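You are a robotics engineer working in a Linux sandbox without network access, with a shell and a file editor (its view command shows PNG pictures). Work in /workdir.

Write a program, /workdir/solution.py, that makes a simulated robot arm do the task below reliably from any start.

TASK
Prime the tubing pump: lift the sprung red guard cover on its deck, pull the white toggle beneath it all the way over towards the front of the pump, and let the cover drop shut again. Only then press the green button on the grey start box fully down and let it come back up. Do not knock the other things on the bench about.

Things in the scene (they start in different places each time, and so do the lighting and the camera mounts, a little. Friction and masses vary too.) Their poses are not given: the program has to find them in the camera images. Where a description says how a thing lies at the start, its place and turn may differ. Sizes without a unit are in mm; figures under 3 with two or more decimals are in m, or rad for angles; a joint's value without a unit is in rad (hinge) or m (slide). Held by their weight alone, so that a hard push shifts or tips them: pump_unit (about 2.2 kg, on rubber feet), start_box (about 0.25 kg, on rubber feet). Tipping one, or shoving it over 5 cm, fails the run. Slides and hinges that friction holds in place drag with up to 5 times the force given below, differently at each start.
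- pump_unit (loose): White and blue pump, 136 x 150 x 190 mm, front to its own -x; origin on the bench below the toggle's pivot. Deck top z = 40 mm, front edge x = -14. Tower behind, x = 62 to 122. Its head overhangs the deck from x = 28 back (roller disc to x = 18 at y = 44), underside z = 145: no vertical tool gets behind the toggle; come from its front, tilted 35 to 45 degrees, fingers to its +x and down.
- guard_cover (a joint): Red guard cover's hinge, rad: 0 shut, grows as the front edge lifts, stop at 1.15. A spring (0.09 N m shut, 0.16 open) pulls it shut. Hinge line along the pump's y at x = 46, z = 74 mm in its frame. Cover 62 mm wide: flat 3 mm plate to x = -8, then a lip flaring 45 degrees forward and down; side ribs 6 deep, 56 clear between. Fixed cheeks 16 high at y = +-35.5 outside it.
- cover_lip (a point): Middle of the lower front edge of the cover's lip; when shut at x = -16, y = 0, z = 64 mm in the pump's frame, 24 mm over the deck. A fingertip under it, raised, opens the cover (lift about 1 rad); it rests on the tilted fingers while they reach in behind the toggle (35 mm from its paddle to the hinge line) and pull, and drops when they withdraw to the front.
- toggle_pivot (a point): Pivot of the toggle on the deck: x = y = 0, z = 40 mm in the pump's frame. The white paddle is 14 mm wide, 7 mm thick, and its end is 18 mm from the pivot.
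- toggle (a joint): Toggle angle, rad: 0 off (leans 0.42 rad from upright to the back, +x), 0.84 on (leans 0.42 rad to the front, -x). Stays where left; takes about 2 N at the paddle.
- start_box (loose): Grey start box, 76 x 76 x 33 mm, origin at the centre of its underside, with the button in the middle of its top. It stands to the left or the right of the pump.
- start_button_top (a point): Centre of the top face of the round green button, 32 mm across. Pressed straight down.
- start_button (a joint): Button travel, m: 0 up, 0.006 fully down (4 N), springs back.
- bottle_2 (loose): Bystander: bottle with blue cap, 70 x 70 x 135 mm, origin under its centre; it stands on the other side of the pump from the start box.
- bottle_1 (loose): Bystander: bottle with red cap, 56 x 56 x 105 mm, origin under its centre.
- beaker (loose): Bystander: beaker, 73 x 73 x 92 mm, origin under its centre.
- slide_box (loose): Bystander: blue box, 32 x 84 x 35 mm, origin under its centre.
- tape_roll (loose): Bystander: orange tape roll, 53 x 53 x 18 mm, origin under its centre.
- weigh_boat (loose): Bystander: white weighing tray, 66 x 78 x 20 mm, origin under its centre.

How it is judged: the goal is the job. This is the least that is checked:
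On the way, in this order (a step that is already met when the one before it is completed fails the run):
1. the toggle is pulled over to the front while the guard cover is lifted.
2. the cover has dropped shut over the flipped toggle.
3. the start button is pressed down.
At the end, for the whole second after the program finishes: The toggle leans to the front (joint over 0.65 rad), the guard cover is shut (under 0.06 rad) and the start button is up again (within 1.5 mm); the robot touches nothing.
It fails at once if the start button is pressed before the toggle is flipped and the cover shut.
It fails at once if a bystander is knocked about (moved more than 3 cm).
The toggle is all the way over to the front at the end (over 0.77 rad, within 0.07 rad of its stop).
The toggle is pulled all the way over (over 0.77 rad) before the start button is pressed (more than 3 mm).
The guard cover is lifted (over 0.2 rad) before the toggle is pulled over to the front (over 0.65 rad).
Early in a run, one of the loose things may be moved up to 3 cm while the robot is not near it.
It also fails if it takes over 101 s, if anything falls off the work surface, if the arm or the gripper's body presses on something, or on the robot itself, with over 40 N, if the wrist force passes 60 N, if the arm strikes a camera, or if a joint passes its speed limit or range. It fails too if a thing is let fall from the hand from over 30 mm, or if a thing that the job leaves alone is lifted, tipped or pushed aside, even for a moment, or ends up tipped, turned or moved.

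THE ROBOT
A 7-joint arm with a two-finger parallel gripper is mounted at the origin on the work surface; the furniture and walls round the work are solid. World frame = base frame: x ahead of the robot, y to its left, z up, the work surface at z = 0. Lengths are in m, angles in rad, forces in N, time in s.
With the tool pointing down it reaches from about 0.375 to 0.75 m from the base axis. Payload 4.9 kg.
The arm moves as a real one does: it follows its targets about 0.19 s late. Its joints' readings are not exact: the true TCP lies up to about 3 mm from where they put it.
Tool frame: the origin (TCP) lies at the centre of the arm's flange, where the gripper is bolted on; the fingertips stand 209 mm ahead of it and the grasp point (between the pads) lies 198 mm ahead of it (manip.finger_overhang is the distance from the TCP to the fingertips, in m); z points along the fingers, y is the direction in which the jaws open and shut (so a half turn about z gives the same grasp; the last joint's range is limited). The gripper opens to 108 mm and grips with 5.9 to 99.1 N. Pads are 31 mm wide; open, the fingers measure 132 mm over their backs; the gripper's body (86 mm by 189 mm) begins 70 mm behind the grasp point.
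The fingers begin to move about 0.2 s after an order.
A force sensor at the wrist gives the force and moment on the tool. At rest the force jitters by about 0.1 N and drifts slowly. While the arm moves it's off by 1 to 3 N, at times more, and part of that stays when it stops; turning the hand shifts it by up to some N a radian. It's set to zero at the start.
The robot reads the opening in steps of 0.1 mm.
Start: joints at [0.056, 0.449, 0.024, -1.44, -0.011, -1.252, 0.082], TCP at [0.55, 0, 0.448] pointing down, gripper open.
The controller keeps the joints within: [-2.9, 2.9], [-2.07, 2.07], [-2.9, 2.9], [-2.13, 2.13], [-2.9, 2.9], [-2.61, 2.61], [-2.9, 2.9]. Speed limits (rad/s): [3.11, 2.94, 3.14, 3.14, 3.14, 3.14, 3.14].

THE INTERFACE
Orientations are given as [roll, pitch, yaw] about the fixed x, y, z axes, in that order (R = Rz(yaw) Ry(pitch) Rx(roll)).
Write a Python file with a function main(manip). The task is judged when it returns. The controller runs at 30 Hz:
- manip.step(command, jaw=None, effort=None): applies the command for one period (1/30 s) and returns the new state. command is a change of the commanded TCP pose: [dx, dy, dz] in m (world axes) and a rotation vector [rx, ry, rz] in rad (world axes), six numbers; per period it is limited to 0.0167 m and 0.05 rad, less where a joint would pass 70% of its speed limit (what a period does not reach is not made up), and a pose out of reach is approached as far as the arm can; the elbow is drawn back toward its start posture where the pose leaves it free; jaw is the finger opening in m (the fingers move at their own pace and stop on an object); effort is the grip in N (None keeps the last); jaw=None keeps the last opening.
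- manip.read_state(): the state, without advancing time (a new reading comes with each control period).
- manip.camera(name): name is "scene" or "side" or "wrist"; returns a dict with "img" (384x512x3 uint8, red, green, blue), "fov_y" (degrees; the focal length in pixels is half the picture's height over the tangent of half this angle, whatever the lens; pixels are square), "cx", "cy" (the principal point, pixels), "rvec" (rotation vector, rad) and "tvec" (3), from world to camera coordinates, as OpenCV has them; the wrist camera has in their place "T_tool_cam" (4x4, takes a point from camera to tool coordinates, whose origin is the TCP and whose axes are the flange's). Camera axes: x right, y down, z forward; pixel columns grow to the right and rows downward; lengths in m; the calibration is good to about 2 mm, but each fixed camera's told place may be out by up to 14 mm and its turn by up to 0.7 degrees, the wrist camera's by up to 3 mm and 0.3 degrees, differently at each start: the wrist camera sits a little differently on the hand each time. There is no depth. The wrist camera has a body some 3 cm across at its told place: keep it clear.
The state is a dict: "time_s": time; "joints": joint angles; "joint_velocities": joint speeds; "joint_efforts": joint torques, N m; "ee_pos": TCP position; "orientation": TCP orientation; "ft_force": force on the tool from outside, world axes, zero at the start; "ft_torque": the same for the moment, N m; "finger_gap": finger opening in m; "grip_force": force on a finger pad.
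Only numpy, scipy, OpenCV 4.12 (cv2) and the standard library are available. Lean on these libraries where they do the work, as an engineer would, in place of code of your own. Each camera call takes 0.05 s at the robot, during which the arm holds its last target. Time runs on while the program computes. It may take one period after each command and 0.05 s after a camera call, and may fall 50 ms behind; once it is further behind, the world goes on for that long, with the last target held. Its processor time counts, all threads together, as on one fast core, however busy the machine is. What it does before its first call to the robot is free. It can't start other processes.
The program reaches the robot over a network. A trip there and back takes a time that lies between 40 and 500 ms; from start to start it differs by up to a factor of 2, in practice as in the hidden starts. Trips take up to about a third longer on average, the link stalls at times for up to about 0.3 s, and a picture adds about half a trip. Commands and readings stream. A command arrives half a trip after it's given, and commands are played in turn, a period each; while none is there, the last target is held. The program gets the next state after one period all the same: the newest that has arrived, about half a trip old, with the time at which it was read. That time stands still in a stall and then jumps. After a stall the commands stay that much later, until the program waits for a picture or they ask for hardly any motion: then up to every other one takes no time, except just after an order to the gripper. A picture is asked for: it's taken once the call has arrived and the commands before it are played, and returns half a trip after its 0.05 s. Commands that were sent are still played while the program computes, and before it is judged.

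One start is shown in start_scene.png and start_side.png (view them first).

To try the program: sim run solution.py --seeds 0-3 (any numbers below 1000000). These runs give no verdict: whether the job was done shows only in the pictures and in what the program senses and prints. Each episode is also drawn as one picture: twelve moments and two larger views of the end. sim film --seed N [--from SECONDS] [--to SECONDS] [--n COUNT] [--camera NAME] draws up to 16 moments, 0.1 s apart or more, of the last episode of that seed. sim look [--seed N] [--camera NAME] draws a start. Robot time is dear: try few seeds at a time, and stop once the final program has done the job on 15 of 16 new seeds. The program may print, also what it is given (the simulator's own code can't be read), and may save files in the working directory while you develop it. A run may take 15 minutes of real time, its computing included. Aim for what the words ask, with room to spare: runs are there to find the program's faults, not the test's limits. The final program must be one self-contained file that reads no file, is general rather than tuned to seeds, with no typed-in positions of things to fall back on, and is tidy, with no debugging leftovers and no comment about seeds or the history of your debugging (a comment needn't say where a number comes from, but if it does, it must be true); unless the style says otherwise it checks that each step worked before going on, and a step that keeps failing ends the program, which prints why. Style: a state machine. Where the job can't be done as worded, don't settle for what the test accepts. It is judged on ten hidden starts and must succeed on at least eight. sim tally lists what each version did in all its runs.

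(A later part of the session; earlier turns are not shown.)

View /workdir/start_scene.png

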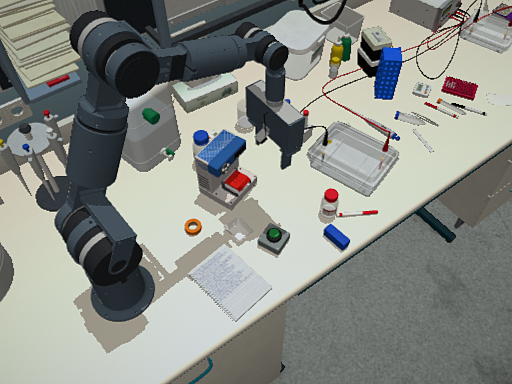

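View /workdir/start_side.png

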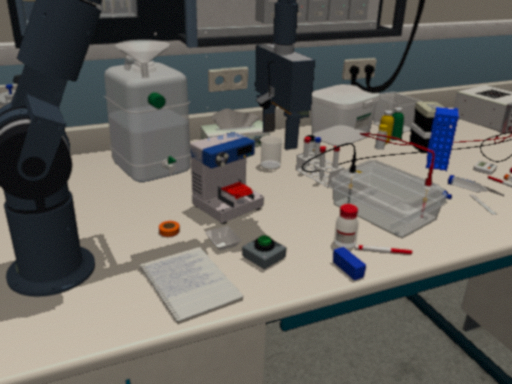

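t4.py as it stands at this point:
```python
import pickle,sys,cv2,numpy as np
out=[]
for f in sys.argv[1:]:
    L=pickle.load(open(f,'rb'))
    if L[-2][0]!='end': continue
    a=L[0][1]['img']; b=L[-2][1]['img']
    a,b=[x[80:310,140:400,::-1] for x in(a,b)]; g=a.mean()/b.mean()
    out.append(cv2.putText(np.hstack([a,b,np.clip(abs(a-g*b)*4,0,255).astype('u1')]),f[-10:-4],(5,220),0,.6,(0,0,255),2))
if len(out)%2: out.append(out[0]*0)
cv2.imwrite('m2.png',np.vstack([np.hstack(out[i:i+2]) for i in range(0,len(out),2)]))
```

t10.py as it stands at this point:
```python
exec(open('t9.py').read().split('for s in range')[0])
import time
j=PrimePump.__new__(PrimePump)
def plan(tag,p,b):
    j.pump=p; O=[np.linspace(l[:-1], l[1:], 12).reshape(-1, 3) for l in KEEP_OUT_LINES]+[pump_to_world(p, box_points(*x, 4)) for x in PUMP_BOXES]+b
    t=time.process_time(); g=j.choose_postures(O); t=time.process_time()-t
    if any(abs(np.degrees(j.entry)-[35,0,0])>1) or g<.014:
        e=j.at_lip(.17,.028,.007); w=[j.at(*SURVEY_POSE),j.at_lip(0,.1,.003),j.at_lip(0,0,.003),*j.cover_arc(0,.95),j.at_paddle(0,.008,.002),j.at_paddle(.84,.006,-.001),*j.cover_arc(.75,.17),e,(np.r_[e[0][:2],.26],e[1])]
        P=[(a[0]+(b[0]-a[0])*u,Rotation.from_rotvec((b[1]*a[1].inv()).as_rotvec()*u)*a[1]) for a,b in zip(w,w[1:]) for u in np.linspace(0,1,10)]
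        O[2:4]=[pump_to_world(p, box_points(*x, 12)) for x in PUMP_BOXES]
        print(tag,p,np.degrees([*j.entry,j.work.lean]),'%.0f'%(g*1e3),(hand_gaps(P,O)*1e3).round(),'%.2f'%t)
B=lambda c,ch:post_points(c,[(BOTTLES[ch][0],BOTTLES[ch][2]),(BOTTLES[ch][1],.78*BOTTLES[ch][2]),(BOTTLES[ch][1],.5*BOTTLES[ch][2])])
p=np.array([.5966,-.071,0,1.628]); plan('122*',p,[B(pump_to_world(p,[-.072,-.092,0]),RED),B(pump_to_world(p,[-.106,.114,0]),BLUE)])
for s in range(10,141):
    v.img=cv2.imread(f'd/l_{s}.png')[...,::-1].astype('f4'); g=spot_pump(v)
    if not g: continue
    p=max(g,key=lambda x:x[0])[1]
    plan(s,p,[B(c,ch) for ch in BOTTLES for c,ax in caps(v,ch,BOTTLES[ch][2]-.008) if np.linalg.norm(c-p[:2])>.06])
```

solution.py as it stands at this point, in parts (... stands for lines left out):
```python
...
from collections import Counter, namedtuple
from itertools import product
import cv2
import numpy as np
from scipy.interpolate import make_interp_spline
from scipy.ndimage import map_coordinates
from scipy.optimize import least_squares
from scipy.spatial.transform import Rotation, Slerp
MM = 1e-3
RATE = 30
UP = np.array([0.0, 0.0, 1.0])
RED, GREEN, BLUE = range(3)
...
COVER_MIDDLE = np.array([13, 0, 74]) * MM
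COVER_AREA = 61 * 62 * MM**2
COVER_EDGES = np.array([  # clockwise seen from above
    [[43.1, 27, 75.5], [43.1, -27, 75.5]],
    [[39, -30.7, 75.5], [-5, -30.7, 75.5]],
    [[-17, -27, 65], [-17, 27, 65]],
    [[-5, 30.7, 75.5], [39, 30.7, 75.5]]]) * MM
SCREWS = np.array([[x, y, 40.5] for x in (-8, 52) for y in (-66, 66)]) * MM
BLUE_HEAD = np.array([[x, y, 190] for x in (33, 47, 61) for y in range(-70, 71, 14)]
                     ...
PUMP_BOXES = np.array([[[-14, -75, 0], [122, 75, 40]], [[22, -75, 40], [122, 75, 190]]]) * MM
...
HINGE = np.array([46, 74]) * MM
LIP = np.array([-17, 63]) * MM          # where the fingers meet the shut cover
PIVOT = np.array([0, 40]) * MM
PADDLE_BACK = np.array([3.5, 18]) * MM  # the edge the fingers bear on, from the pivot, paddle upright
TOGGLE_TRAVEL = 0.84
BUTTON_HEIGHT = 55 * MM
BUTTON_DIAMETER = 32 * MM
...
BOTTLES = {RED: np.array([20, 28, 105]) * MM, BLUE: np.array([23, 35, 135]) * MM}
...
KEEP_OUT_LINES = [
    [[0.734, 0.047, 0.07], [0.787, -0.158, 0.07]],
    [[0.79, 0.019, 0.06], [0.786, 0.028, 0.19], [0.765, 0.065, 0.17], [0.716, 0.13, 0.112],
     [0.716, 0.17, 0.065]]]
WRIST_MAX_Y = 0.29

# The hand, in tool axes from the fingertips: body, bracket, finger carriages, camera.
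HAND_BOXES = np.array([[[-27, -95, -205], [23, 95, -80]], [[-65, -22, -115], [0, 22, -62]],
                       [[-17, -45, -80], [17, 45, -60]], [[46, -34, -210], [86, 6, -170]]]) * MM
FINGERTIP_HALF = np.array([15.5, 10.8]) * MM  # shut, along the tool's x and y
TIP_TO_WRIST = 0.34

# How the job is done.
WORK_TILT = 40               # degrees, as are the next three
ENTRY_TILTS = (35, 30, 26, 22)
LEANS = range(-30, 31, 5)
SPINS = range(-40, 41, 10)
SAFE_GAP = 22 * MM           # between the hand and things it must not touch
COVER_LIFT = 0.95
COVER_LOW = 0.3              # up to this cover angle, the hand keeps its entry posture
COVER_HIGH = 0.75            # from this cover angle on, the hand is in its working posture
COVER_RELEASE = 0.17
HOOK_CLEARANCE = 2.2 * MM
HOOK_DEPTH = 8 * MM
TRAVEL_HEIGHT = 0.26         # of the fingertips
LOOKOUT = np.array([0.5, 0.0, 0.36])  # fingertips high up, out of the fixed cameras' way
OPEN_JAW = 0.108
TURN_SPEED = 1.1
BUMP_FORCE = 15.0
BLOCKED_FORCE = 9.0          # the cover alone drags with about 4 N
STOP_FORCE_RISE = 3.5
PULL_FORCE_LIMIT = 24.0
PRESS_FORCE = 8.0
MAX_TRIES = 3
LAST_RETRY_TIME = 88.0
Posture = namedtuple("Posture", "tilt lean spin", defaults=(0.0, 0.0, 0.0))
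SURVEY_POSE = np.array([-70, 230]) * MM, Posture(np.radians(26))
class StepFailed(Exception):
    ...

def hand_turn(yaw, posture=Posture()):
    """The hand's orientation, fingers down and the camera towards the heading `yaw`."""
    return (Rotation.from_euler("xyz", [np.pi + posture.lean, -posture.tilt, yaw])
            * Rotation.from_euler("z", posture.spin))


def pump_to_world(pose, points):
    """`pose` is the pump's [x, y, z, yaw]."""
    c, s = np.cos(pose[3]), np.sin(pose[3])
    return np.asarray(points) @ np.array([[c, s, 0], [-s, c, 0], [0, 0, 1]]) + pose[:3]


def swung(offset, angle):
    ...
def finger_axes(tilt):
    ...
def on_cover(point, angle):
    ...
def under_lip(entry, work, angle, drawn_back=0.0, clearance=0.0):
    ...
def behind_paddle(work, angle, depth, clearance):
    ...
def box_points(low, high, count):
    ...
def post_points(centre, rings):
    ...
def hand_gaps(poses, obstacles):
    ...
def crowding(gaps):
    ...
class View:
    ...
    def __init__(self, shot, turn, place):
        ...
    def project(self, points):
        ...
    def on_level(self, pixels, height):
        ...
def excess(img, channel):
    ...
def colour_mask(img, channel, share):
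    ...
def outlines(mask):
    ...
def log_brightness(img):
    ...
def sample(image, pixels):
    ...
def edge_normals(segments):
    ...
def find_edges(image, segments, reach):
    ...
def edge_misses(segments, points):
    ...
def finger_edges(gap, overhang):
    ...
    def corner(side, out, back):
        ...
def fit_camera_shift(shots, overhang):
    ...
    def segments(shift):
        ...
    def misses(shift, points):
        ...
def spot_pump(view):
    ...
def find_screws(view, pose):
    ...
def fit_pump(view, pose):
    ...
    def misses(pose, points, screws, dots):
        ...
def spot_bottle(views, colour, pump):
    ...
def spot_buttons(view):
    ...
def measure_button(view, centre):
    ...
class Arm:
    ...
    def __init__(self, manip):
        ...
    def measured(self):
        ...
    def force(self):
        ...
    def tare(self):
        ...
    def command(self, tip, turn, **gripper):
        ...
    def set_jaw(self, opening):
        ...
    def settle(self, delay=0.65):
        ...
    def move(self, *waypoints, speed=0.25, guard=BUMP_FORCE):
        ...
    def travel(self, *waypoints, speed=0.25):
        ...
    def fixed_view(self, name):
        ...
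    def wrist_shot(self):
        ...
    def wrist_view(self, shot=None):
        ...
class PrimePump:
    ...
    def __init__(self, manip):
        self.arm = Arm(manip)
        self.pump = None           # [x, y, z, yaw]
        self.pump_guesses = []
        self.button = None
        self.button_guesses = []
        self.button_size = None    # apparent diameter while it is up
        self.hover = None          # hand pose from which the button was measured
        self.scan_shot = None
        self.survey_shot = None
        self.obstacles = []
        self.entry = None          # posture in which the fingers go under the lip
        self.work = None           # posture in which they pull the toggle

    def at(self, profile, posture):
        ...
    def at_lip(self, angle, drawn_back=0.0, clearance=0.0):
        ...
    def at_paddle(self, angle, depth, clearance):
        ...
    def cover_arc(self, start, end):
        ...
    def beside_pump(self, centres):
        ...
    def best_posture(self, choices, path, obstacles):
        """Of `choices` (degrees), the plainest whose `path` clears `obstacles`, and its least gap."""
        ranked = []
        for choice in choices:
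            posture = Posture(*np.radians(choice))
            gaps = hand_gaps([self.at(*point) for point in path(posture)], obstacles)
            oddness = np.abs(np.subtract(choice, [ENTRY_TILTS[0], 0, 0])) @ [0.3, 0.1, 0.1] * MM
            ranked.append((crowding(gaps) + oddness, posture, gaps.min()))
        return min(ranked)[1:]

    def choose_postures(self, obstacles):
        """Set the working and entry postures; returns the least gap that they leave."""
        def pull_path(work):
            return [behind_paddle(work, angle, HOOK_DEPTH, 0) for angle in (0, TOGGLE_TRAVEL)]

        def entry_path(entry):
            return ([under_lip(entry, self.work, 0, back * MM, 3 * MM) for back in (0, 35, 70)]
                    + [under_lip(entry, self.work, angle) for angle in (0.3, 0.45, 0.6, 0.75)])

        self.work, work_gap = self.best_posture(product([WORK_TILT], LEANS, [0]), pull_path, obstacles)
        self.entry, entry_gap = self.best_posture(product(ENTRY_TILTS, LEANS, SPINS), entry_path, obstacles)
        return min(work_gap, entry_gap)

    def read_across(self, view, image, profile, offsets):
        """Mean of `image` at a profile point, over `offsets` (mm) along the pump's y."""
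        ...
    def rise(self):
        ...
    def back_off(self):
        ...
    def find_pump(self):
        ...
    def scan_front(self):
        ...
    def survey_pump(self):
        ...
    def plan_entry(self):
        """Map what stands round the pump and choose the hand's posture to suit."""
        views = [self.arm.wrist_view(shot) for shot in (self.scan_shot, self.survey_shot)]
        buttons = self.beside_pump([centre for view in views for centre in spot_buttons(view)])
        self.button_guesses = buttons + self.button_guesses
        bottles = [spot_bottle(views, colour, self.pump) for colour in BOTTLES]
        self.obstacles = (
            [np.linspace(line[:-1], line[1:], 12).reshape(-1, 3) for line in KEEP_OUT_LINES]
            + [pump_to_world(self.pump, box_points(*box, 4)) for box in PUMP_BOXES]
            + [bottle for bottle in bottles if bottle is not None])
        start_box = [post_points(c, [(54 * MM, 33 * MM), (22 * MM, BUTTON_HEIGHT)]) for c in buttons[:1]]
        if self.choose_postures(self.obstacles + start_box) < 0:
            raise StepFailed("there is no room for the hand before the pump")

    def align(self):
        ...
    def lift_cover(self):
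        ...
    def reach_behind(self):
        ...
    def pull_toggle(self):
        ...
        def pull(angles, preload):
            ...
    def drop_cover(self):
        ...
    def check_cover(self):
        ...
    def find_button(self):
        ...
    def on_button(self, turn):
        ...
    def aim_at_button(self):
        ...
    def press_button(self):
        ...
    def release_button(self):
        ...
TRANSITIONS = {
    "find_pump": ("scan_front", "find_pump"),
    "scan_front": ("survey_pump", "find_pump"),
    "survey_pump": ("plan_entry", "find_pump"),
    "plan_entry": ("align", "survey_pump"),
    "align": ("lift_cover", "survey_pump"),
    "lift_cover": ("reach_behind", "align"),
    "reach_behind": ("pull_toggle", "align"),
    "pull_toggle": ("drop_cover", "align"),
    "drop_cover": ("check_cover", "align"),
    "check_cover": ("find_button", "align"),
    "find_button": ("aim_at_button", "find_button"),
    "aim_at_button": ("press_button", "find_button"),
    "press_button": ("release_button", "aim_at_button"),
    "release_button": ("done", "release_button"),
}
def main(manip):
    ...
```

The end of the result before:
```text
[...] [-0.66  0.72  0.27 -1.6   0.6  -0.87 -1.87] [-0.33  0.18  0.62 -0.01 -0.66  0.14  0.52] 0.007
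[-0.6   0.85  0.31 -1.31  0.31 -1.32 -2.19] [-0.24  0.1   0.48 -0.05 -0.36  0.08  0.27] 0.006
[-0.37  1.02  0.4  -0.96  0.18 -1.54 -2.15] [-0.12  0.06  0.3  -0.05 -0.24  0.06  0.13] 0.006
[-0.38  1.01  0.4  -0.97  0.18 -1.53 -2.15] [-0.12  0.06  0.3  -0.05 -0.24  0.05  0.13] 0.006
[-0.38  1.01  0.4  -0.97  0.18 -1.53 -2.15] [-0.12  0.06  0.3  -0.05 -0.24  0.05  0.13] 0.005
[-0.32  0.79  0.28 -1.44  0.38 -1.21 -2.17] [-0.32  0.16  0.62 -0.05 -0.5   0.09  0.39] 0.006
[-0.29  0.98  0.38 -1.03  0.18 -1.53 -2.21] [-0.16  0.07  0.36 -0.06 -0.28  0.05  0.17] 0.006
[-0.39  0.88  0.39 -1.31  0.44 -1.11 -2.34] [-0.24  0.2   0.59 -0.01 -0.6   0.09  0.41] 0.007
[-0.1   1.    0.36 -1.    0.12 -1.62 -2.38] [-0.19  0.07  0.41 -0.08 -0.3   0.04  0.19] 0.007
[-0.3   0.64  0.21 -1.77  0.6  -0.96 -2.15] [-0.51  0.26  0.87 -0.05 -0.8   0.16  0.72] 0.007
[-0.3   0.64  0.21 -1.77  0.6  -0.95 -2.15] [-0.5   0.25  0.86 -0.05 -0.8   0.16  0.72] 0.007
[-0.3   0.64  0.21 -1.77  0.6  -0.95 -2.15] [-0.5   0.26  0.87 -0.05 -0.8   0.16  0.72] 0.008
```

```bash
cd /workdir; cat > t12.py <<'E'
exec(open('t11.py').read().split('def fk')[0])
sg=(1,1,1,-1,1,-1,1)
def fk(q,L):
    R=np.eye(3); p=np.zeros(3)
    for i in range(7):
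        R=R@cv2.Rodrigues(np.eye(3)[2-i%2]*q[i]*sg[i])[0]; p=p+R@L[i]
    return p,R@np.diag([-1,-1,1])
f=least_squares(lambda L:np.r_[np.ravel([fk(s['joints'],L.reshape(7,3))[0]-s['ee_pos'] for _,s in D]),1e-5*L*np.repeat([1,30]*3+[1],3)],np.zeros(21)); L=f.x.reshape(7,3); print(L,abs(f.fun).max())
q0=np.array([0.056, 0.449, 0.024, -1.44, -0.011, -1.252, 0.082])
for n,s in D:
    if n=='align':
        R=Rotation.from_euler('xyz',s['orientation']).as_matrix(); t=time.process_time()
        def r(q): p,Q=fk(q,L); return np.r_[p-s['ee_pos'],.3*(Q-R).ravel(),.01*(q-q0)[:4]]
        q=least_squares(r,[-.4,.6,.2,-1.3,.3,-1.4,-2],method='lm',ftol=1e-4).x; print(s['joints'].round(2),(q-s['joints']).round(2),round(time.process_time()-t,3))
E
python3 t12.py
```

```text
[[ 0.      0.0832  0.293 ]
 [-0.      0.0001  0.0005]
 [ 0.     -0.0725  0.4596]
 [-0.     -0.0001  0.0004]
 [ 0.     -0.0504  0.3645]
 [-0.     -0.0001  0.0002]
 [-0.     -0.      0.1447]] 4.5960932296651816e-06
[-0.6   0.51 -0.07 -2.13  1.3  -0.75 -2.89] [ 0.21  0.08 -0.28  0.05  0.09 -0.15 -0.05] 0.007
[-0.71  0.47  0.09 -2.11  1.17 -0.69 -2.76] [ 0.32  0.11 -0.43  0.08  0.15 -0.21 -0.1 ] 0.006
[-0.7   0.48  0.09 -2.11  1.18 -0.69 -2.76] [ 0.32  0.1  -0.43  0.08  0.15 -0.21 -0.1 ] 0.006
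[-0.43  0.97  0.28 -1.14  0.13 -1.68 -1.89] [ 0.11  0.03 -0.22  0.06  0.13 -0.03 -0.1 ] 0.004
[-0.45  0.95  0.43 -1.15  0.36 -1.23 -2.32] [ 0.17  0.04 -0.35  0.1   0.27 -0.1  -0.14] 0.004
[-0.33  0.91  0.37 -1.2   0.32 -1.29 -2.24] [ 0.15  0.04 -0.29  0.08  0.21 -0.07 -0.12] 0.005
[-0.32  0.79  0.28 -1.44  0.38 -1.21 -2.17] [ 0.16  0.04 -0.27  0.07  0.17 -0.08 -0.13] 0.005
[-0.66  0.83  0.31 -1.38  0.44 -1.13 -1.71] [ 0.21  0.07 -0.39  0.1   0.27 -0.13 -0.17] 0.005
[-0.35  0.91  0.23 -1.17  0.1  -1.55 -1.72] [ 0.09  0.03 -0.18  0.05  0.11 -0.02 -0.08] 0.005
[-0.64  0.68  0.2  -1.68  0.49 -1.1  -2.26] [ 0.25  0.08 -0.39  0.09  0.22 -0.13 -0.18] 0.006
[-0.54  0.65  0.23 -1.73  0.66 -0.83 -1.95] [ 0.25  0.07 -0.39  0.09  0.24 -0.16 -0.18] 0.006
[-0.42  0.9   0.31 -1.22  0.2  -1.48 -2.37] [ 0.14  0.04 -0.27  0.07  0.17 -0.05 -0.12] 0.005
[-0.29  0.64  0.2  -1.76  0.6  -0.96 -2.15] [ 0.19  0.05 -0.28  0.07  0.16 -0.1  -0.13] 0.005
[-0.68  0.55  0.07 -1.98  0.86 -0.79 -2.2 ] [ 0.27  0.1  -0.38  0.08  0.19 -0.17 -0.15] 0.005
[-0.66  0.72  0.27 -1.6   0.6  -0.87 -1.87] [ 0.26  0.08 -0.42  0.11  0.29 -0.17 -0.19] 0.005
[-0.6   0.85  0.31 -1.31  0.31 -1.32 -2.19] [ 0.19  0.06 -0.35  0.09  0.23 -0.09 -0.16] 0.005
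[-0.37  1.02  0.4  -0.96  0.18 -1.54 -2.15] [ 0.11  0.03 -0.24  0.07  0.18 -0.04 -0.1 ] 0.005
[-0.38  1.01  0.4  -0.97  0.18 -1.53 -2.15] [ 0.11  0.03 -0.25  0.07  0.18 -0.04 -0.1 ] 0.005
[-0.38  1.01  0.4  -0.97  0.18 -1.53 -2.15] [ 0.11  0.03 -0.25  0.07  0.18 -0.04 -0.1 ] 0.005
[-0.32  0.79  0.28 -1.44  0.38 -1.21 -2.17] [ 0.16  0.04 -0.27  0.07  0.18 -0.08 -0.13] 0.004
[-0.29  0.98  0.38 -1.03  0.18 -1.53 -2.21] [ 0.11  0.03 -0.23  0.06  0.16 -0.04 -0.09] 0.005
[-0.39  0.88  0.39 -1.31  0.44 -1.11 -2.34] [ 0.19  0.04 -0.35  0.09  0.26 -0.11 -0.15] 0.005
[-0.1   1.    0.36 -1.    0.12 -1.62 -2.38] [ 0.07  0.02 -0.15  0.04  0.1  -0.02 -0.06] 0.006
[-0.3   0.64  0.21 -1.77  0.6  -0.96 -2.15] [ 0.19  0.05 -0.29  0.07  0.16 -0.1  -0.13] 0.005
[-0.3   0.64  0.21 -1.77  0.6  -0.95 -2.15] [ 0.19  0.05 -0.29  0.07  0.16 -0.1  -0.13] 0.005
[-0.3   0.64  0.21 -1.77  0.6  -0.95 -2.15] [ 0.19  0.05 -0.29  0.07  0.16 -0.1  -0.13] 0.005
```

```bash
cd /workdir; python3 - <<'E'
s=open('solution.py').read()
def rep(a,b):
    global s
    assert s.count(a)==1,a; s=s.replace(a,b)
rep("TIP_TO_WRIST = 0.34\n",'''TIP_TO_WRIST = 0.354

# The arm: each joint's axis, and the offset from there to the next joint.
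JOINT_AXES = np.array([[0, 0, 1], [0, 1, 0], [0, 0, 1], [0, -1, 0], [0, 0, 1], [0, -1, 0], [0, 0, 1]])
LINKS = np.array([[0, 83, 293], [0, 0, 0], [0, -72.5, 460], [0, 0, 0], [0, -50.5, 365], [0, 0, 0],
                  [0, 0, TIP_TO_WRIST / MM]]) * MM
JOINT_LIMITS = np.array([2.9, 2.07, 2.9, 2.13, 2.9, 2.61, 2.9])
TYPICAL_JOINTS = np.array([-0.4, 0.7, 0.2, -1.3, 0.3, -1.3, -2.0])  # while working at the pump
''')
rep("def pump_to_world(",'''def reachable(tip, turn):
    """Whether the arm, its elbow swung as usual, reaches a hand pose clear of its joint limits."""
    wanted = turn.as_matrix() * [-1, -1, 1]

    def misses(joints):
        place, frame = np.zeros(3), np.eye(3)
        for joint, link in zip(Rotation.from_rotvec(JOINT_AXES * joints[:, None]).as_matrix(), LINKS):
            frame = frame @ joint
            place = place + frame @ link
        return np.r_[place - tip, 0.3 * (frame - wanted).ravel(), joints[2] - TYPICAL_JOINTS[2]]

    fit = least_squares(misses, TYPICAL_JOINTS, method="lm", max_nfev=80)
    return fit.cost < MM**2 and np.all(abs(fit.x) < JOINT_LIMITS - 0.08)


def pump_to_world(''')
rep('''the plainest whose `path` clears `obstacles`, and its least gap."""''','''the plainest reachable one whose `path` clears `obstacles`."""''')
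rep('''            gaps = hand_gaps([self.at(*point) for point in path(posture)], obstacles)
''','''            poses = [self.at(*point) for point in path(posture)]
            gaps = hand_gaps(poses, obstacles)
''')
rep('''            ranked.append((crowding(gaps) + oddness, posture, gaps.min()))
        return min(ranked)[1:]
''','''            if gaps.min() > 0:
                ranked.append((crowding(gaps) + oddness, posture, poses))
        for _, posture, poses in sorted(ranked):
            if all(reachable(*pose) for pose in poses):
                return posture
        raise StepFailed("there is no room for the hand before the pump")
''')
rep('''        """Set the working and entry postures; returns the least gap that they leave."""
''','')
rep("self.work, work_gap =","self.work ="); rep("self.entry, entry_gap =","self.entry ="); rep("        return min(work_gap, entry_gap)\n","")
rep('''        if self.choose_postures(self.obstacles + start_box) < 0:
            raise StepFailed("there is no room for the hand before the pump")
''','''        self.choose_postures(self.obstacles + start_box)
''')
rep('''for back in (0, 35, 70)]
''','''for back in (0, 45, 90)]
                    + [under_lip(entry, self.work, COVER_RELEASE, 28 * MM, 7 * MM)]
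''')
open('solution.py','w').write(s)
E
sed -i 's/g=j.choose_postures(O)/j.choose_postures(O); g=1/' t10.py; cat >> t10.py <<'E'
plan('near',np.array([.45,-.07,0,.7]),[]); plan('far',np.array([.66,.05,0,2.4]),[])
E
python3 t10.py; sed -n '/^class PrimePump/,$p' solution.py; mv d/r_* d/old; cat solution.py dbg_tail.py > dbg.py; sim run dbg.py --seeds 17,11,110,130; python3 t4.py d/r_*.pkl
```

View /workdir/m2.png

```text
122* [ 0.597 -0.071  0.     1.628] [ 35. -10.  30.   0.] 1000 [68. 98. 48. 17.  0.  4.] 0.41
11 [ 0.46  -0.043  0.     1.204] [30. -5.  0.  0.] 1000 [151. 179.  48.  17. 148.  22.] 0.41
15 [ 0.522 -0.014  0.     1.571] [35.  0. 10.  0.] 1000 [106. 106.  48.  17.  72.  24.] 0.37
17 [ 0.474 -0.027  0.     1.414] [22.  0.  0.  0.] 1000 [151. 135.  48.  17. 140.  23.] 0.37
21 [0.58  0.118 0.    1.466] [ 35.   0. -10.   0.] 1000 [60. 39. 48. 17. 25. 80.] 0.44
39 [ 0.544 -0.019  0.     1.152] [30.  0.  0.  0.] 1000 [103. 110.  48.  17.  61.  25.] 0.35
42 [0.632 0.162 0.    2.618] [ 22. -30.   0. -15.] 1000 [32.  3. 29.  8. 89.] 0.36
50 [0.594 0.196 0.    1.99 ] [ 35.   0. -20.   0.] 1000 [ 70.  27.  48.  17. 163.] 0.35
52 [0.531 0.077 0.    1.571] [ 35.   0. -10.   0.] 1000 [105.  90.  48.  17.  21.] 0.39
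53 [ 0.521 -0.051  0.     1.518] [26. 15.  0.  0.] 1000 [116. 127.  48.  17.  22.  20.] 0.37
59 [0.536 0.005 0.    1.204] [ 35. -10.   0.   0.] 1000 [104. 124.  48.  17. 100.  22.] 0.42
66 [ 0.525 -0.023  0.     1.833] [35. 10. 20.  0.] 1000 [ 94. 116.  48.  17.  21.  15.] 0.38
76 [ 0.482 -0.001  0.     1.361] [35. -5.  0.  0.] 1000 [141. 123.  48.  17. 111.  24.] 0.33
88 [ 0.601 -0.014  0.     1.571] [ 35. -10.   0. -10.] 1000 [67. 80. 35.  9. 23.] 0.34
93 [ 0.603 -0.061  0.     1.728] [ 35.   0. -20.   0.] 1000 [49. 93. 48. 17. 21.] 0.37
94 [ 0.515 -0.019  0.     1.676] [35. 30. 10. 10.] 1000 [ 91. 100.  33.   9.  25.  13.] 0.34
95 [0.467 0.014 0.    1.204] [ 35.   0. -10.   0.] 1000 [143. 140.  48.  17. 134.  26.] 0.35
103 [0.614 0.059 0.    1.833] [35. -5.  0.  0.] 1000 [26. 30. 48. 17. 30. 86.] 0.34
110 [0.591 0.144 0.    2.356] [ 35. -10. -20.   0.] 1000 [ 42.  21.  48.  17.  71. 183.] 0.42
115 [0.606 0.162 0.    2.566] [ 22. -20.   0. -10.] 1000 [ 55.  15.  35.   9. 112.] 0.37
116 [0.602 0.155 0.    1.99 ] [ 35. -20.   0. -15.] 1000 [ 57.  19.  29.   8. 165. 118.] 0.43
122 [ 0.597 -0.051  0.     1.728] [ 35. -20.   0. -20.] 1000 [79. 97. 26.  8. 17.] 0.42
124 [0.639 0.069 0.    2.094] [ 30. -10.   0. -15.] 1000 [28. 20. 29.  8. 23. 94.] 0.37
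130 [ 0.479 -0.054  0.     1.885] [35. 20.  0. 20.] 1000 [109. 159.  26.   8.  34.  18.] 0.38
140 [ 0.584 -0.037  0.     1.518] [ 26. -15.  10. -20.] 1000 [ 97. 101.  26.   8.  20.  23.] 0.34
near [ 0.45 -0.07  0.    0.7 ] [35. 15.  0. 10.] 1000 [157. 212.  35.   9.] 0.43
far [0.66 0.05 0.   2.4 ] [ 35. -30.   0. -20.] 1000 [11.  7. 26.  8.] 0.35
class PrimePump:
    """The states of the job, one method each; a state whose check fails raises StepFailed."""

    def __init__(self, manip):
        self.arm = Arm(manip)
        self.pump = None           # [x, y, z, yaw]
        self.pump_guesses = []
        self.button = None
        self.button_guesses = []
        self.button_size = None    # apparent diameter while it is up
        self.hover = None          # hand pose from which the button was measured
        self.scan_shot = None
        self.survey_shot = None
        self.obstacles = []
        self.entry = None          # posture in which the fingers go under the lip
        self.work = None           # posture in which they pull the toggle

    def at(self, profile, posture):
        """Hand pose for a fingertip point in the pump's middle plane."""
        return pump_to_world(self.pump, [profile[0], 0, profile[1]]), hand_turn(self.pump[3], posture)

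    def at_lip(self, angle, drawn_back=0.0, clearance=0.0):
        return self.at(*under_lip(self.entry, self.work, angle, drawn_back, clearance))

    def at_paddle(self, angle, depth, clearance):
        return self.at(*behind_paddle(self.work, angle, depth, clearance))

    def cover_arc(self, start, end):
        return [self.at_lip(angle) for angle in np.linspace(start, end, 12)]

    def beside_pump(self, centres):
        middle = pump_to_world(self.pump, PUMP_BOXES[0].mean(axis=0))
        return [centre for centre in centres if 0.1 < np.linalg.norm(centre - middle) < 0.55]

    def best_posture(self, choices, path, obstacles):
        """Of `choices` (degrees), the plainest reachable one whose `path` clears `obstacles`."""
        ranked = []
        for choice in choices:
            posture = Posture(*np.radians(choice))
            poses = [self.at(*point) for point in path(posture)]
            gaps = hand_gaps(poses, obstacles)
            oddness = np.abs(np.subtract(choice, [ENTRY_TILTS[0], 0, 0])) @ [0.3, 0.1, 0.1] * MM
            if gaps.min() > 0:
                ranked.append((crowding(gaps) + oddness, posture, poses))
        for _, posture, poses in sorted(ranked):
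            if all(reachable(*pose) for pose in poses):
                return posture
        raise StepFailed("there is no room for the hand before the pump")

    def choose_postures(self, obstacles):
        def pull_path(work):
            return [behind_paddle(work, angle, HOOK_DEPTH, 0) for angle in (0, TOGGLE_TRAVEL)]

        def entry_path(entry):
            return ([under_lip(entry, self.work, 0, back * MM, 3 * MM) for back in (0, 45, 90)]
                    + [under_lip(entry, self.work, COVER_RELEASE, 28 * MM, 7 * MM)]
                    + [under_lip(entry, self.work, angle) for angle in (0.3, 0.45, 0.6, 0.75)])

        self.work = self.best_posture(product([WORK_TILT], LEANS, [0]), pull_path, obstacles)
        self.entry = self.best_posture(product(ENTRY_TILTS, LEANS, SPINS), entry_path, obstacles)

    def read_across(self, view, image, profile, offsets):
        """Mean of `image` at a profile point, over `offsets` (mm) along the pump's y."""
        points = [[profile[0], y * MM, profile[1]] for y in offsets]
        return sample(image.astype(np.float32), view.project(pump_to_world(self.pump, points))).mean()

    def rise(self):
        """Go straight up to where the hand clears everything near the pump."""
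        arm = self.arm
        if arm.tip[2] < TRAVEL_HEIGHT - MM:
            arm.move((np.r_[arm.tip[:2], TRAVEL_HEIGHT], arm.turn))

    def back_off(self):
        """After a failed step, draw the fingers back along their own length."""
        arm = self.arm
        if arm.tip[2] < 0.13:
            arm.move((arm.tip - arm.turn.apply(80 * MM * UP), arm.turn), speed=0.05, guard=np.inf)
        arm.settle()
        arm.tare()

    def find_pump(self):
        """Get the pump's rough pose from the fixed cameras, with the hand out of their way."""
        arm = self.arm
        if not self.pump_guesses:
            self.rise()
            arm.travel((LOOKOUT, hand_turn(np.pi / 2)))
            views = [arm.fixed_view("scene"), arm.fixed_view("side")]
            self.pump_guesses = sorted((g for view in views for g in spot_pump(view)), key=lambda g: g[0])
            self.button_guesses = [centre for view in views for centre in spot_buttons(view)]
        if not self.pump_guesses:
            raise StepFailed("neither fixed camera sees the pump")
        self.pump = self.pump_guesses.pop()[1]

    def scan_front(self):
        """Picture the bench before the pump, where the hand will hang low."""
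        front = pump_to_world(self.pump, [-130 * MM, 0, 0])
        self.arm.set_jaw(OPEN_JAW)
        self.arm.travel((np.array([LOOKOUT[0], front[1] - 65 * MM, LOOKOUT[2]]), hand_turn(np.pi / 2)))
        self.scan_shot = self.arm.wrist_shot()

    def survey_pump(self):
        """Look at the pump from above its front, with the fingers open."""
        arm = self.arm
        self.rise()
        arm.set_jaw(OPEN_JAW)
        arm.travel(self.at(*SURVEY_POSE))
        self.survey_shot = arm.wrist_shot()
        view = arm.wrist_view(self.survey_shot)
        guesses = spot_pump(view)
        if not guesses:
            raise StepFailed("the wrist camera does not see the pump")
        self.pump = fit_pump(view, max(guesses, key=lambda guess: guess[0])[1])

    def plan_entry(self):
        """Map what stands round the pump and choose the hand's posture to suit."""
        views = [self.arm.wrist_view(shot) for shot in (self.scan_shot, self.survey_shot)]
        buttons = self.beside_pump([centre for view in views for centre in spot_buttons(view)])
        self.button_guesses = buttons + self.button_guesses
        bottles = [spot_bottle(views, colour, self.pump) for colour in BOTTLES]
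        self.obstacles = (
            [np.linspace(line[:-1], line[1:], 12).reshape(-1, 3) for line in KEEP_OUT_LINES]
            + [pump_to_world(self.pump, box_points(*box, 4)) for box in PUMP_BOXES]
            + [bottle for bottle in bottles if bottle is not None])
        start_box = [post_points(c, [(54 * MM, 33 * MM), (22 * MM, BUTTON_HEIGHT)]) for c in buttons[:1]]
        self.choose_postures(self.obstacles + start_box)

    def align(self):
        """Just before the lip, measure the pump and the fingertips in one picture."""
        arm = self.arm
        arm.set_jaw(0.0)
        arm.travel(self.at_lip(0, 100 * MM, 3 * MM), self.at_lip(0, 35 * MM, 3 * MM), speed=0.12)
        shot = arm.wrist_shot()
        arm.camera_shift = fit_camera_shift([self.scan_shot, self.survey_shot, shot], arm.manip.finger_overhang)
        self.pump = fit_pump(arm.wrist_view(shot), self.pump)

    def lift_cover(self):
        """Slip the fingertips under the lip and follow its arc up."""
        arm = self.arm
        arm.move(self.at_lip(0, 20 * MM, 3 * MM), self.at_lip(0, 0, 3 * MM), speed=0.05)
        arm.move(*self.cover_arc(0, COVER_LIFT), speed=0.04)
        arm.settle()
        view = arm.wrist_view()
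        red = colour_mask(view.img, RED, 0.45)
        lip_face = on_cover(np.array([-13, 70]) * MM, COVER_LIFT)
        lip_up = self.read_across(view, red, lip_face, range(-24, 25, 8))
        plate_down = self.read_across(view, red, COVER_MIDDLE[::2] - [8 * MM, 0], (-26, -23, 23, 26))
        if lip_up < 0.7 or plate_down > 0.3:
            raise StepFailed("the cover did not come up with the fingers")

    def reach_behind(self):
        """Slide the fingers down between the paddle and the hinge."""
        arm = self.arm
        arm.move(self.at_paddle(0, -30 * MM, HOOK_CLEARANCE),
                 self.at_paddle(0, -6 * MM, HOOK_CLEARANCE), speed=0.05)
        for depth in (2 * MM, 5 * MM, HOOK_DEPTH):
            arm.move(self.at_paddle(0, depth, HOOK_CLEARANCE), speed=0.02)
            arm.settle()
            if np.linalg.norm(arm.force()) > BLOCKED_FORCE:
                raise StepFailed("the fingers are blocked on the way in behind the toggle")

    def pull_toggle(self):
        """Follow the paddle's arc, making up for the arm's give, until its stop is felt.

        A straight pull would jam the paddle; on the arc, friction helps it over.
        """
        arm = self.arm
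        across = arm.turn.apply([1, 0, 0])

        def pull(angles, preload):
            arm.move(*[self.at_paddle(a, HOOK_DEPTH - 2 * MM * a - preload / 2, -preload)
                       for a in angles], speed=0.015, guard=PULL_FORCE_LIMIT)
            arm.settle()
            return arm.measured()[0] @ across, arm.force() @ across

        preload = 0.0
        for angles in np.split(np.linspace(0, TOGGLE_TRAVEL, 12), 4):
            place, push = pull(angles, preload)
            preload = np.clip(place - arm.tip @ across, 0, 3 * MM)

        stop = self.at_paddle(TOGGLE_TRAVEL, 0, 0)[0] @ across
        readings = [(place, push)]
        for extra in np.arange(1, 7) * MM:
            place, push = pull([TOGGLE_TRAVEL], preload + extra)
            if any(was - place < 0.5 * MM and push - pushed > STOP_FORCE_RISE for was, pushed in readings):
                if place - stop > 0.8 * MM:
                    raise StepFailed("the toggle stuck short of its stop")
                return
            readings.append((place, push))
        raise StepFailed("the toggle's stop was not felt")

    def drop_cover(self):
        """Let go of the paddle, bring the cover nearly shut and slip out from under its lip."""
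        arm = self.arm
        arm.move(self.at_paddle(TOGGLE_TRAVEL, 4 * MM, 3 * MM), speed=0.03, guard=np.inf)
        arm.move(self.at_lip(COVER_HIGH), speed=0.05, guard=PULL_FORCE_LIMIT)
        arm.move(*self.cover_arc(COVER_HIGH, COVER_RELEASE), self.at_lip(COVER_RELEASE, 28 * MM, 7 * MM),
                 speed=0.05)

    def check_cover(self):
        """The model fits only a shut cover. A pump that has slid could have faked the toggle's stop."""
        self.arm.settle()
        before, self.pump = self.pump, fit_pump(self.arm.wrist_view(), self.pump)
        if np.linalg.norm((self.pump - before)[:2]) > 3 * MM:
            raise StepFailed("the pump slid during the pull")

    def find_button(self):
        """Look where green was seen before, then to the pump's left and right."""
        arm = self.arm
        middle = pump_to_world(self.pump, PUMP_BOXES[0].mean(axis=0))
        sides = [middle + [0, offset, 0] for offset in (0.22, -0.22, -0.38, 0.36)]
        turn = hand_turn(np.pi / 2, Posture(tilt=0.15))
        self.rise()
        for spot in self.beside_pump(self.button_guesses)[:1] + sides:
            arm.travel((np.array([spot[0], min(spot[1] - 0.07, WRIST_MAX_Y + 0.03), TRAVEL_HEIGHT]), turn))
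            found = self.beside_pump(spot_buttons(arm.wrist_view()))
            if found:
                self.button = found[0]
                return
        raise StepFailed("no start button beside the pump")

    def on_button(self, turn):
        """The fingertip point at which fingers turned so just touch the middle of the button."""
        axes = turn.as_matrix()[:, :2]
        low_side = axes @ (FINGERTIP_HALF * np.clip(-6 * axes[2], -0.7, 0.7))
        return self.button + np.r_[-low_side[:2], FINGERTIP_HALF @ abs(axes[2])]

    def aim_at_button(self):
        """Hover over the button and measure it, the hand clear of the pump and the wrist of the wall."""
        arm = self.arm
        off_wall = Rotation.from_euler("x", np.arcsin(max(self.button[1] - WRIST_MAX_Y, 0) / TIP_TO_WRIST))
        plain_yaw = np.arctan2(self.button[1], self.button[0]) + np.pi / 2
        turns = [off_wall * hand_turn(plain_yaw + np.radians(offset))
                 for offset in sorted(range(-70, 41, 10), key=abs)]
        pressed = [(self.on_button(turn) - 6 * MM * UP, turn) for turn in turns]
        _, turn = min(pressed, key=lambda pose: crowding(hand_gaps([pose], self.obstacles)))
        spot = (self.button - turn.apply([15 * MM, 0, 85 * MM]))[:2]
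        arm.travel((np.r_[spot, TRAVEL_HEIGHT - 0.05], turn), (np.r_[spot, 0.14], turn))
        self.hover = arm.tip, arm.turn
        view = arm.wrist_view()
        found = [c for c in spot_buttons(view) if np.linalg.norm(c - self.button) < 0.04]
        if not found:
            raise StepFailed("the button is not under the hand")
        self.button, self.button_size = measure_button(view, found[0])

    def press_button(self):
        """Go down in small steps until the force is well over what the button's spring gives."""
        arm = self.arm
        touch = self.on_button(arm.turn)
        arm.travel((touch + 60 * MM * UP, arm.turn), (touch + 6 * MM * UP, arm.turn), speed=0.12)
        spring_felt = False
        for depth in np.arange(1, 11, 0.7) * MM:
            arm.move((touch - depth * UP, arm.turn), speed=0.02, guard=np.inf)
            arm.settle()
            push = arm.force()[2]
            if push > PRESS_FORCE:
                if not spring_felt:
                    raise StepFailed("the fingers landed on something that does not give")
                return
            spring_felt = spring_felt or push > 1.5
        raise StepFailed("the button's bottom stop was not felt")

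    def release_button(self):
        """Lift off; a button that stayed down would look 2 % smaller than before."""
        self.arm.move((self.arm.tip + 20 * MM * UP, self.arm.turn), self.hover, speed=0.12, guard=np.inf)
        self.arm.settle()
        if measure_button(self.arm.wrist_view(), self.button)[1] < 0.989 * self.button_size:
            raise StepFailed("the button did not come back up")


# state: (next state if the step worked, next state if it failed)
TRANSITIONS = {
    "find_pump": ("scan_front", "find_pump"),
    "scan_front": ("survey_pump", "find_pump"),
    "survey_pump": ("plan_entry", "find_pump"),
    "plan_entry": ("align", "survey_pump"),
    "align": ("lift_cover", "survey_pump"),
    "lift_cover": ("reach_behind", "align"),
    "reach_behind": ("pull_toggle", "align"),
    "pull_toggle": ("drop_cover", "align"),
    "drop_cover": ("check_cover", "align"),
    "check_cover": ("find_button", "align"),
    "find_button": ("aim_at_button", "find_button"),
    "aim_at_button": ("press_button", "find_button"),
    "press_button": ("release_button", "aim_at_button"),
    "release_button": ("done", "release_button"),
}


def main(manip):
    job = PrimePump(manip)
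    failures = Counter()
    state = "find_pump"
    while state != "done":
        on_success, on_failure = TRANSITIONS[state]
        try:
            getattr(job, state)()
            state = on_success
        except StepFailed as reason:
            failures[state] += 1
            print(f"{state} failed (try {failures[state]}): {reason}")
            job.back_off()
            if failures[state] >= MAX_TRIES or job.arm.state["time_s"] > LAST_RETRY_TIME:
                print(f"Giving up at {state}: {reason}.")
                return
            state = on_failure
    print("Done: toggle at its front stop, cover shut, start button pressed and up again.")
seed 17: ran (62.13 s, 0.43 s of it while the program computed)
  peaks (forces smoothed over 0.04 s; joint_speed as a share of its limit): {'wrist_N': 15.54, 'joint_speed': 0.33}
  printed:
    d/r_17054728033.pkl
    4.2 find_pump [ 0.4741 -0.0227  0.      1.3614]  ([(np.float32(0.7962381), array([ 0.4567, -0.05  ,  0.    ,  1.4137]))], [array([0.4982, 0.2974, 0.055 ])])
    9.1 scan_front
    12.7 survey_pump [ 0.4722 -0.0334  0.0051  1.2745]  [-0.5   0.36  0.07 -1.64  0.44 -1.27 -1.95]
    12.7 plan_entry [26. -5.  0.  0.] [array([-0.023, -0.266,  0.1  ]), array([-0.179, -0.052,  0.13 ])] [146. 161.  48.  25. 140.  22.]
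    16.4 align [ 0.4722 -0.0345  0.0014  1.2729] [-1.6672  0.4596  2.0906] [-0.51  0.49  0.09 -1.94  0.61 -0.79 -2.14]
    21.0 lift_cover
       F [-2.9  0.1 -2.3] e [ 0.4 -0.1]   F [-2.8  0.2 -2.4] e [-0.1 -0.3]   F [-2.5  0.1 -2.3] e [ 0.2 -0.1]25.3 reach_behind
       F [-0.4 -0.5  3.6] e [0.5 0.4]   F [ 4.2 -1.6  2.4] e [ 0.7 -0.1]   F [ 5.7 -2.4 -0.8] e [ 0.2 -0.2]   F [ 2.8 -2.4  0.3] e [ 0.1 -0.1]   F [ 4.4 -1.7  0.7] e [ 0.3 -0.1]   F [ 7.3 -0.9  3.1] e [1.2 0.3]   F [9.7 0.  5.5] e [2.  0.6]32.5 pull_toggle
    35.9 drop_cover
    37.1 check_cover [ 0.4723 -0.0347  0.0014  1.2723]  [-0.51  0.49  0.09 -1.94  0.61 -0.79 -2.15]
    42.5 find_button [0.5031 0.2888 0.055 ] 0.26 [-0.   0.1  0.1]
      size 31.57 46.2 aim_at_button [0.5018 0.2893 0.055 ] 0.14 [-0.  -0.1  0.1]
     61.1:0.2 54.0:1.5 53.5:1.7 52.8:2.0 52.1:2.5 51.4:2.9 50.7:3.0 50.0:3.5 49.6:7.6 49.5:14.757.8 press_button [0.5018 0.2893 0.055 ] 0.0484 [-4.  -1.3 14.7]
      size 31.58 60.2 release_button [0.5018 0.2893 0.055 ] 0.14 [-0.  -0.  -0.2]
    Done: toggle at its front stop, cover shut, start button pressed and up again.
    peaks {'find_pump': 2.0, 'scan_front': 2.6, 'survey_pump': 2.2, 'align': 1.4, 'lift_cover': 5.4, 'reach_behind': 4.0, 'pull_toggle': 11.3, 'drop_cover': 11.3, 'check_cover': 1.0, 'find_button': 3.1, 'aim_at_button': 2.4, 'press_button': 15.4, 'release_button': 15.5}
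seed 11: ran (88.67 s, 0.39 s of it while the program computed)
  peaks (forces smoothed over 0.04 s; joint_speed as a share of its limit): {'wrist_N': 15.92, 'joint_speed': 0.33}
  printed:
    d/r_17055606915.pkl
    4.1 find_pump [ 0.4319 -0.0448  0.      1.2043]  ([(np.float32(0.8380473), array([ 0.4565, -0.0223,  0.    ,  1.2566]))], [array([0.3852, 0.177 , 0.055 ]), array([0.409 , 0.2041, 0.055 ])])
    9.6 scan_front
    13.5 survey_pump [ 0.4538 -0.0377 -0.0007  1.1649]  [-0.55  0.26 -0.   -1.79  0.48 -1.22 -1.95]
    13.5 plan_entry [30.  0.  0.  0.] [array([-0.058, -0.277,  0.106]), array([-0.18 , -0.07 ,  0.136])] [153. 185.  48.  25. 154.  23.]
    17.4 align [ 0.4525 -0.036   0.0009  1.1627] [ 2.1921 -1.0187 -0.378 ] [-0.58  0.52  0.08 -1.95  0.66 -0.85 -2.17]
    22.5 lift_cover
       F [-3.1 -0.  -1.8] e [ 0.4 -0.1]   F [-2.4  0.2 -2.2] e [ 0.  -0.3]   F [-2.6  0.3 -2.1] e [-0.1 -0.4]26.8 reach_behind
       F [-0.7 -0.5  2.4] e [0.4 0.3]   F [ 3.8 -0.2  4.7] e [1.2 0.2]   F [ 5.  -0.2  2.8] e [1.4 0.1]   F [ 3.1 -0.5  5.2] e [ 1.4 -0.4]   F [5.1 0.4 6.7] e [ 1.9 -0.3]   F [8.1 1.  8.7] e [ 2.8 -0. ]   F [9.9 1.3 8.3] e [3.4 0.1]   F [11.3  1.   8. ] e [3.8 0.2]   F [12.8  0.9  7.6] e [4.2 0.3]   F [14.1  0.6  7.2] e [4.6 0.3]36.5 pull_toggle
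    pull_toggle failed (try 1): the toggle's stop was not felt
       F [ 0.2  0.1 -0.1] e [-0.1 -0.1]42.4 align [ 0.4497 -0.0406  0.0011  1.1605] [ 2.2053 -1.0425 -0.7324] [-0.59  0.51  0.09 -1.96  0.66 -0.84 -2.16]
    47.7 lift_cover
       F [-2.6  0.5 -2. ] e [ 0.5 -0.1]   F [-2.6 -0.3 -2.1] e [-0.  -0.4]   F [-2.8 -0.3 -1.6] e [-0.  -0.4]52.0 reach_behind
       F [-2.1 -0.2  1.6] e [0.2 0.2]   F [-1.9  0.4  1.5] e [0.3 0. ]   F [-1.8  0.2  1.6] e [0.3 0. ]   F [-1.8  0.5  0.9] e [ 0.4 -0.3]   F [1.6 1.9 3.5] e [0.9 0.1]   F [6.  2.9 5.9] e [1.6 0.3]58.6 pull_toggle
    61.9 drop_cover
    63.3 check_cover [ 0.4498 -0.0407  0.0012  1.1605]  [-0.58  0.51  0.06 -1.95  0.67 -0.87 -2.18]
    68.4 find_button [0.4107 0.1917 0.055 ] 0.26 [0.1 0.2 0.1]
      size 31.29 72.2 aim_at_button [0.409  0.1924 0.055 ] 0.14 [ 0.1 -0.1  0.1]
     61.2:-0.5 54.1:2.0 53.5:2.3 52.8:2.7 52.1:3.2 51.4:3.6 50.7:4.1 50.1:4.2 49.6:9.683.7 press_button [0.409  0.1924 0.055 ] 0.0491 [-1.8 -0.5  9.6]
      size 31.29 86.6 release_button [0.409  0.1924 0.055 ] 0.14 [ 0.1  0.2 -0. ]
    Done: toggle at its front stop, cover shut, start button pressed and up again.
    peaks {'find_pump': 1.9, 'scan_front': 2.1, 'survey_pump': 1.9, 'align': 1.7, 'lift_cover': 6.9, 'reach_behind': 4.1, 'pull_toggle': 16.4, 'drop_cover': 9.2, 'check_cover': 0.9, 'find_button': 2.7, 'aim_at_button': 2.3, 'press_button': 9.9, 'release_button': 10.5}
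seed 110: ran (59.43 s, 0.37 s of it while the program computed)
  peaks (forces smoothed over 0.04 s; joint_speed as a share of its limit): {'wrist_N': 10.36, 'joint_speed': 0.33}
  printed:
    d/r_17055623161.pkl
    4.2 find_pump [0.5766 0.1157 0.     2.0944]  ([(np.float32(0.46386114), array([0.5768, 0.128 , 0.    , 1.7802]))], [array([0.3635, 0.2435, 0.055 ])])
    8.1 scan_front
    10.8 survey_pump [0.5767 0.1348 0.0033 1.973 ]  [-0.22  0.75  0.34 -0.97  0.18 -1.65 -2.04]
    10.8 plan_entry [35.  0.  0.  0.] [array([-0.222,  0.263,  0.132])] [ 55.  31.  48.  25. 133.]
    14.7 align [0.5757 0.1357 0.0019 1.9711] [ 1.5    -0.0271  1.5812] [-0.27  0.89  0.34 -1.22  0.3  -1.34 -2.1 ]
    19.3 lift_cover
       F [-2.3 -0.3 -2.7] e [ 0.1 -0.2]   F [-2.  -0.1 -2.7] e [ 0.1 -0.2]   F [-2.  -0.  -2.8] e [ 0.1 -0.2]23.5 reach_behind
       F [-0.8  0.3  1.7] e [0.4 0.3]   F [ 0.3 -0.1  1.4] e [ 0.2 -0.3]   F [-0.5  0.6  2.4] e [ 0.  -0.1]   F [-0.4  0.3  2.4] e [ 0.2 -0.1]   F [ 2.4 -0.1  3.6] e [0.7 0.1]   F [ 5.5 -0.1  5.7] e [1.5 0.5]   F [7.9 0.2 7.1] e [2.4 1. ]30.6 pull_toggle
    34.0 drop_cover
    35.1 check_cover [0.5757 0.1357 0.0019 1.9709]  [-0.27  0.89  0.34 -1.22  0.3  -1.33 -2.09]
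    40.1 find_button [0.3599 0.2572 0.055 ] 0.26 [ 0.1 -0.2 -0. ]
      size 31.35 43.9 aim_at_button [0.3587 0.2571 0.055 ] 0.14 [ 0.  -0.   0.1]
     61.1:0.1 54.1:1.3 53.5:1.6 52.7:2.4 52.1:2.8 51.4:2.8 50.7:3.0 50.0:3.3 49.5:8.655.3 press_button [0.3587 0.2571 0.055 ] 0.0491 [-2.2 -1.9  8.6]
      size 31.47 57.6 release_button [0.3587 0.2571 0.055 ] 0.14 [-0.2 -0.1 -0.1]
    Done: toggle at its front stop, cover shut, start button pressed and up again.
    peaks {'find_pump': 2.3, 'scan_front': 1.4, 'survey_pump': 2.4, 'align': 1.9, 'lift_cover': 7.4, 'reach_behind': 3.8, 'pull_toggle': 10.7, 'drop_cover': 10.7, 'check_cover': 1.2, 'find_button': 3.5, 'aim_at_button': 2.1, 'press_button': 9.5, 'release_button': 10.0}
seed 130: ran (60.19 s, 0.45 s of it while the program computed)
  peaks (forces smoothed over 0.04 s; joint_speed as a share of its limit): {'wrist_N': 11.2, 'joint_speed': 0.33}
  printed:
    d/r_17055427456.pkl
    4.2 find_pump [ 0.4957 -0.0675  0.      1.9373]  ([(np.float32(0.6136797), array([ 0.4758, -0.0372,  0.    ,  1.8326]))], [])
    9.1 scan_front
    11.6 survey_pump [ 0.4995 -0.0403  0.0012  1.8185]  [-0.53  0.63  0.25 -1.2   0.21 -1.61 -2.26]
    11.6 plan_entry [35. 20.  0. 15.] [array([-0.162, -0.133,  0.104]), array([-0.071,  0.113,  0.134])] [102. 146.  29.  20.  34.  15.]
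    15.2 align [ 0.4963 -0.0403  0.001   1.8183] [ 1.1645 -2.7544 -0.8486] [-0.43  0.99  0.3  -1.08  0.11 -1.69 -2.13]
    19.8 lift_cover
       F [-2.8 -0.4 -1.4] e [ 0.1 -0.3]   F [-3.  -0.5 -2. ] e [ 0.1 -0.2]   F [-2.9 -0.3 -1.8] e [ 0.2 -0.2]24.1 reach_behind
       F [0.5 2.  3.6] e [0.5 0.2]   F [3.4 0.9 1.1] e [ 0.3 -0.2]   F [1.8 1.5 1. ] e [-0.  -0.1]   F [-0.   1.7  3. ] e [ 0.1 -0.1]   F [2.7 1.6 4.7] e [0.6 0. ]   F [5.4 1.6 6.4] e [1.4 0.4]   F [8.1 1.9 8. ] e [2.3 0.8]31.1 pull_toggle
    34.5 drop_cover
    35.6 check_cover [ 0.4962 -0.0405  0.0009  1.8175]  [-0.43  0.98  0.3  -1.09  0.11 -1.69 -2.14]
    40.6 find_button [0.3992 0.2461 0.055 ] 0.26 [-0.  -0.1  0. ]
      size 31.25 44.3 aim_at_button [0.3976 0.246  0.055 ] 0.14 [-0.1 -0.   0.2]
     61.1:-0.0 54.1:1.5 53.5:1.9 52.7:2.2 52.1:2.5 51.4:2.8 50.7:3.1 50.0:3.4 49.6:8.555.7 press_button [0.3976 0.246  0.055 ] 0.0491 [-2.3 -1.8  8.5]
      size 31.28 58.4 release_button [0.3976 0.246  0.055 ] 0.14 [-0.4 -0.1 -0.4]
    Done: toggle at its front stop, cover shut, start button pressed and up again.
    peaks {'find_pump': 2.1, 'scan_front': 2.0, 'survey_pump': 2.4, 'align': 1.9, 'lift_cover': 6.1, 'reach_behind': 3.9, 'pull_toggle': 11.5, 'drop_cover': 11.7, 'check_cover': 1.3, 'find_button': 2.7, 'aim_at_button': 3.1, 'press_button': 9.5, 'release_button': 10.0}
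seed 11 drawn, picture: /workdir/pics/film_31_11.png
seed 17 drawn, picture: /workdir/pics/film_31_17.png
seed 110 drawn, picture: /workdir/pics/film_31_110.png
seed 130 drawn, picture: /workdir/pics/film_31_130.png
4 run
```

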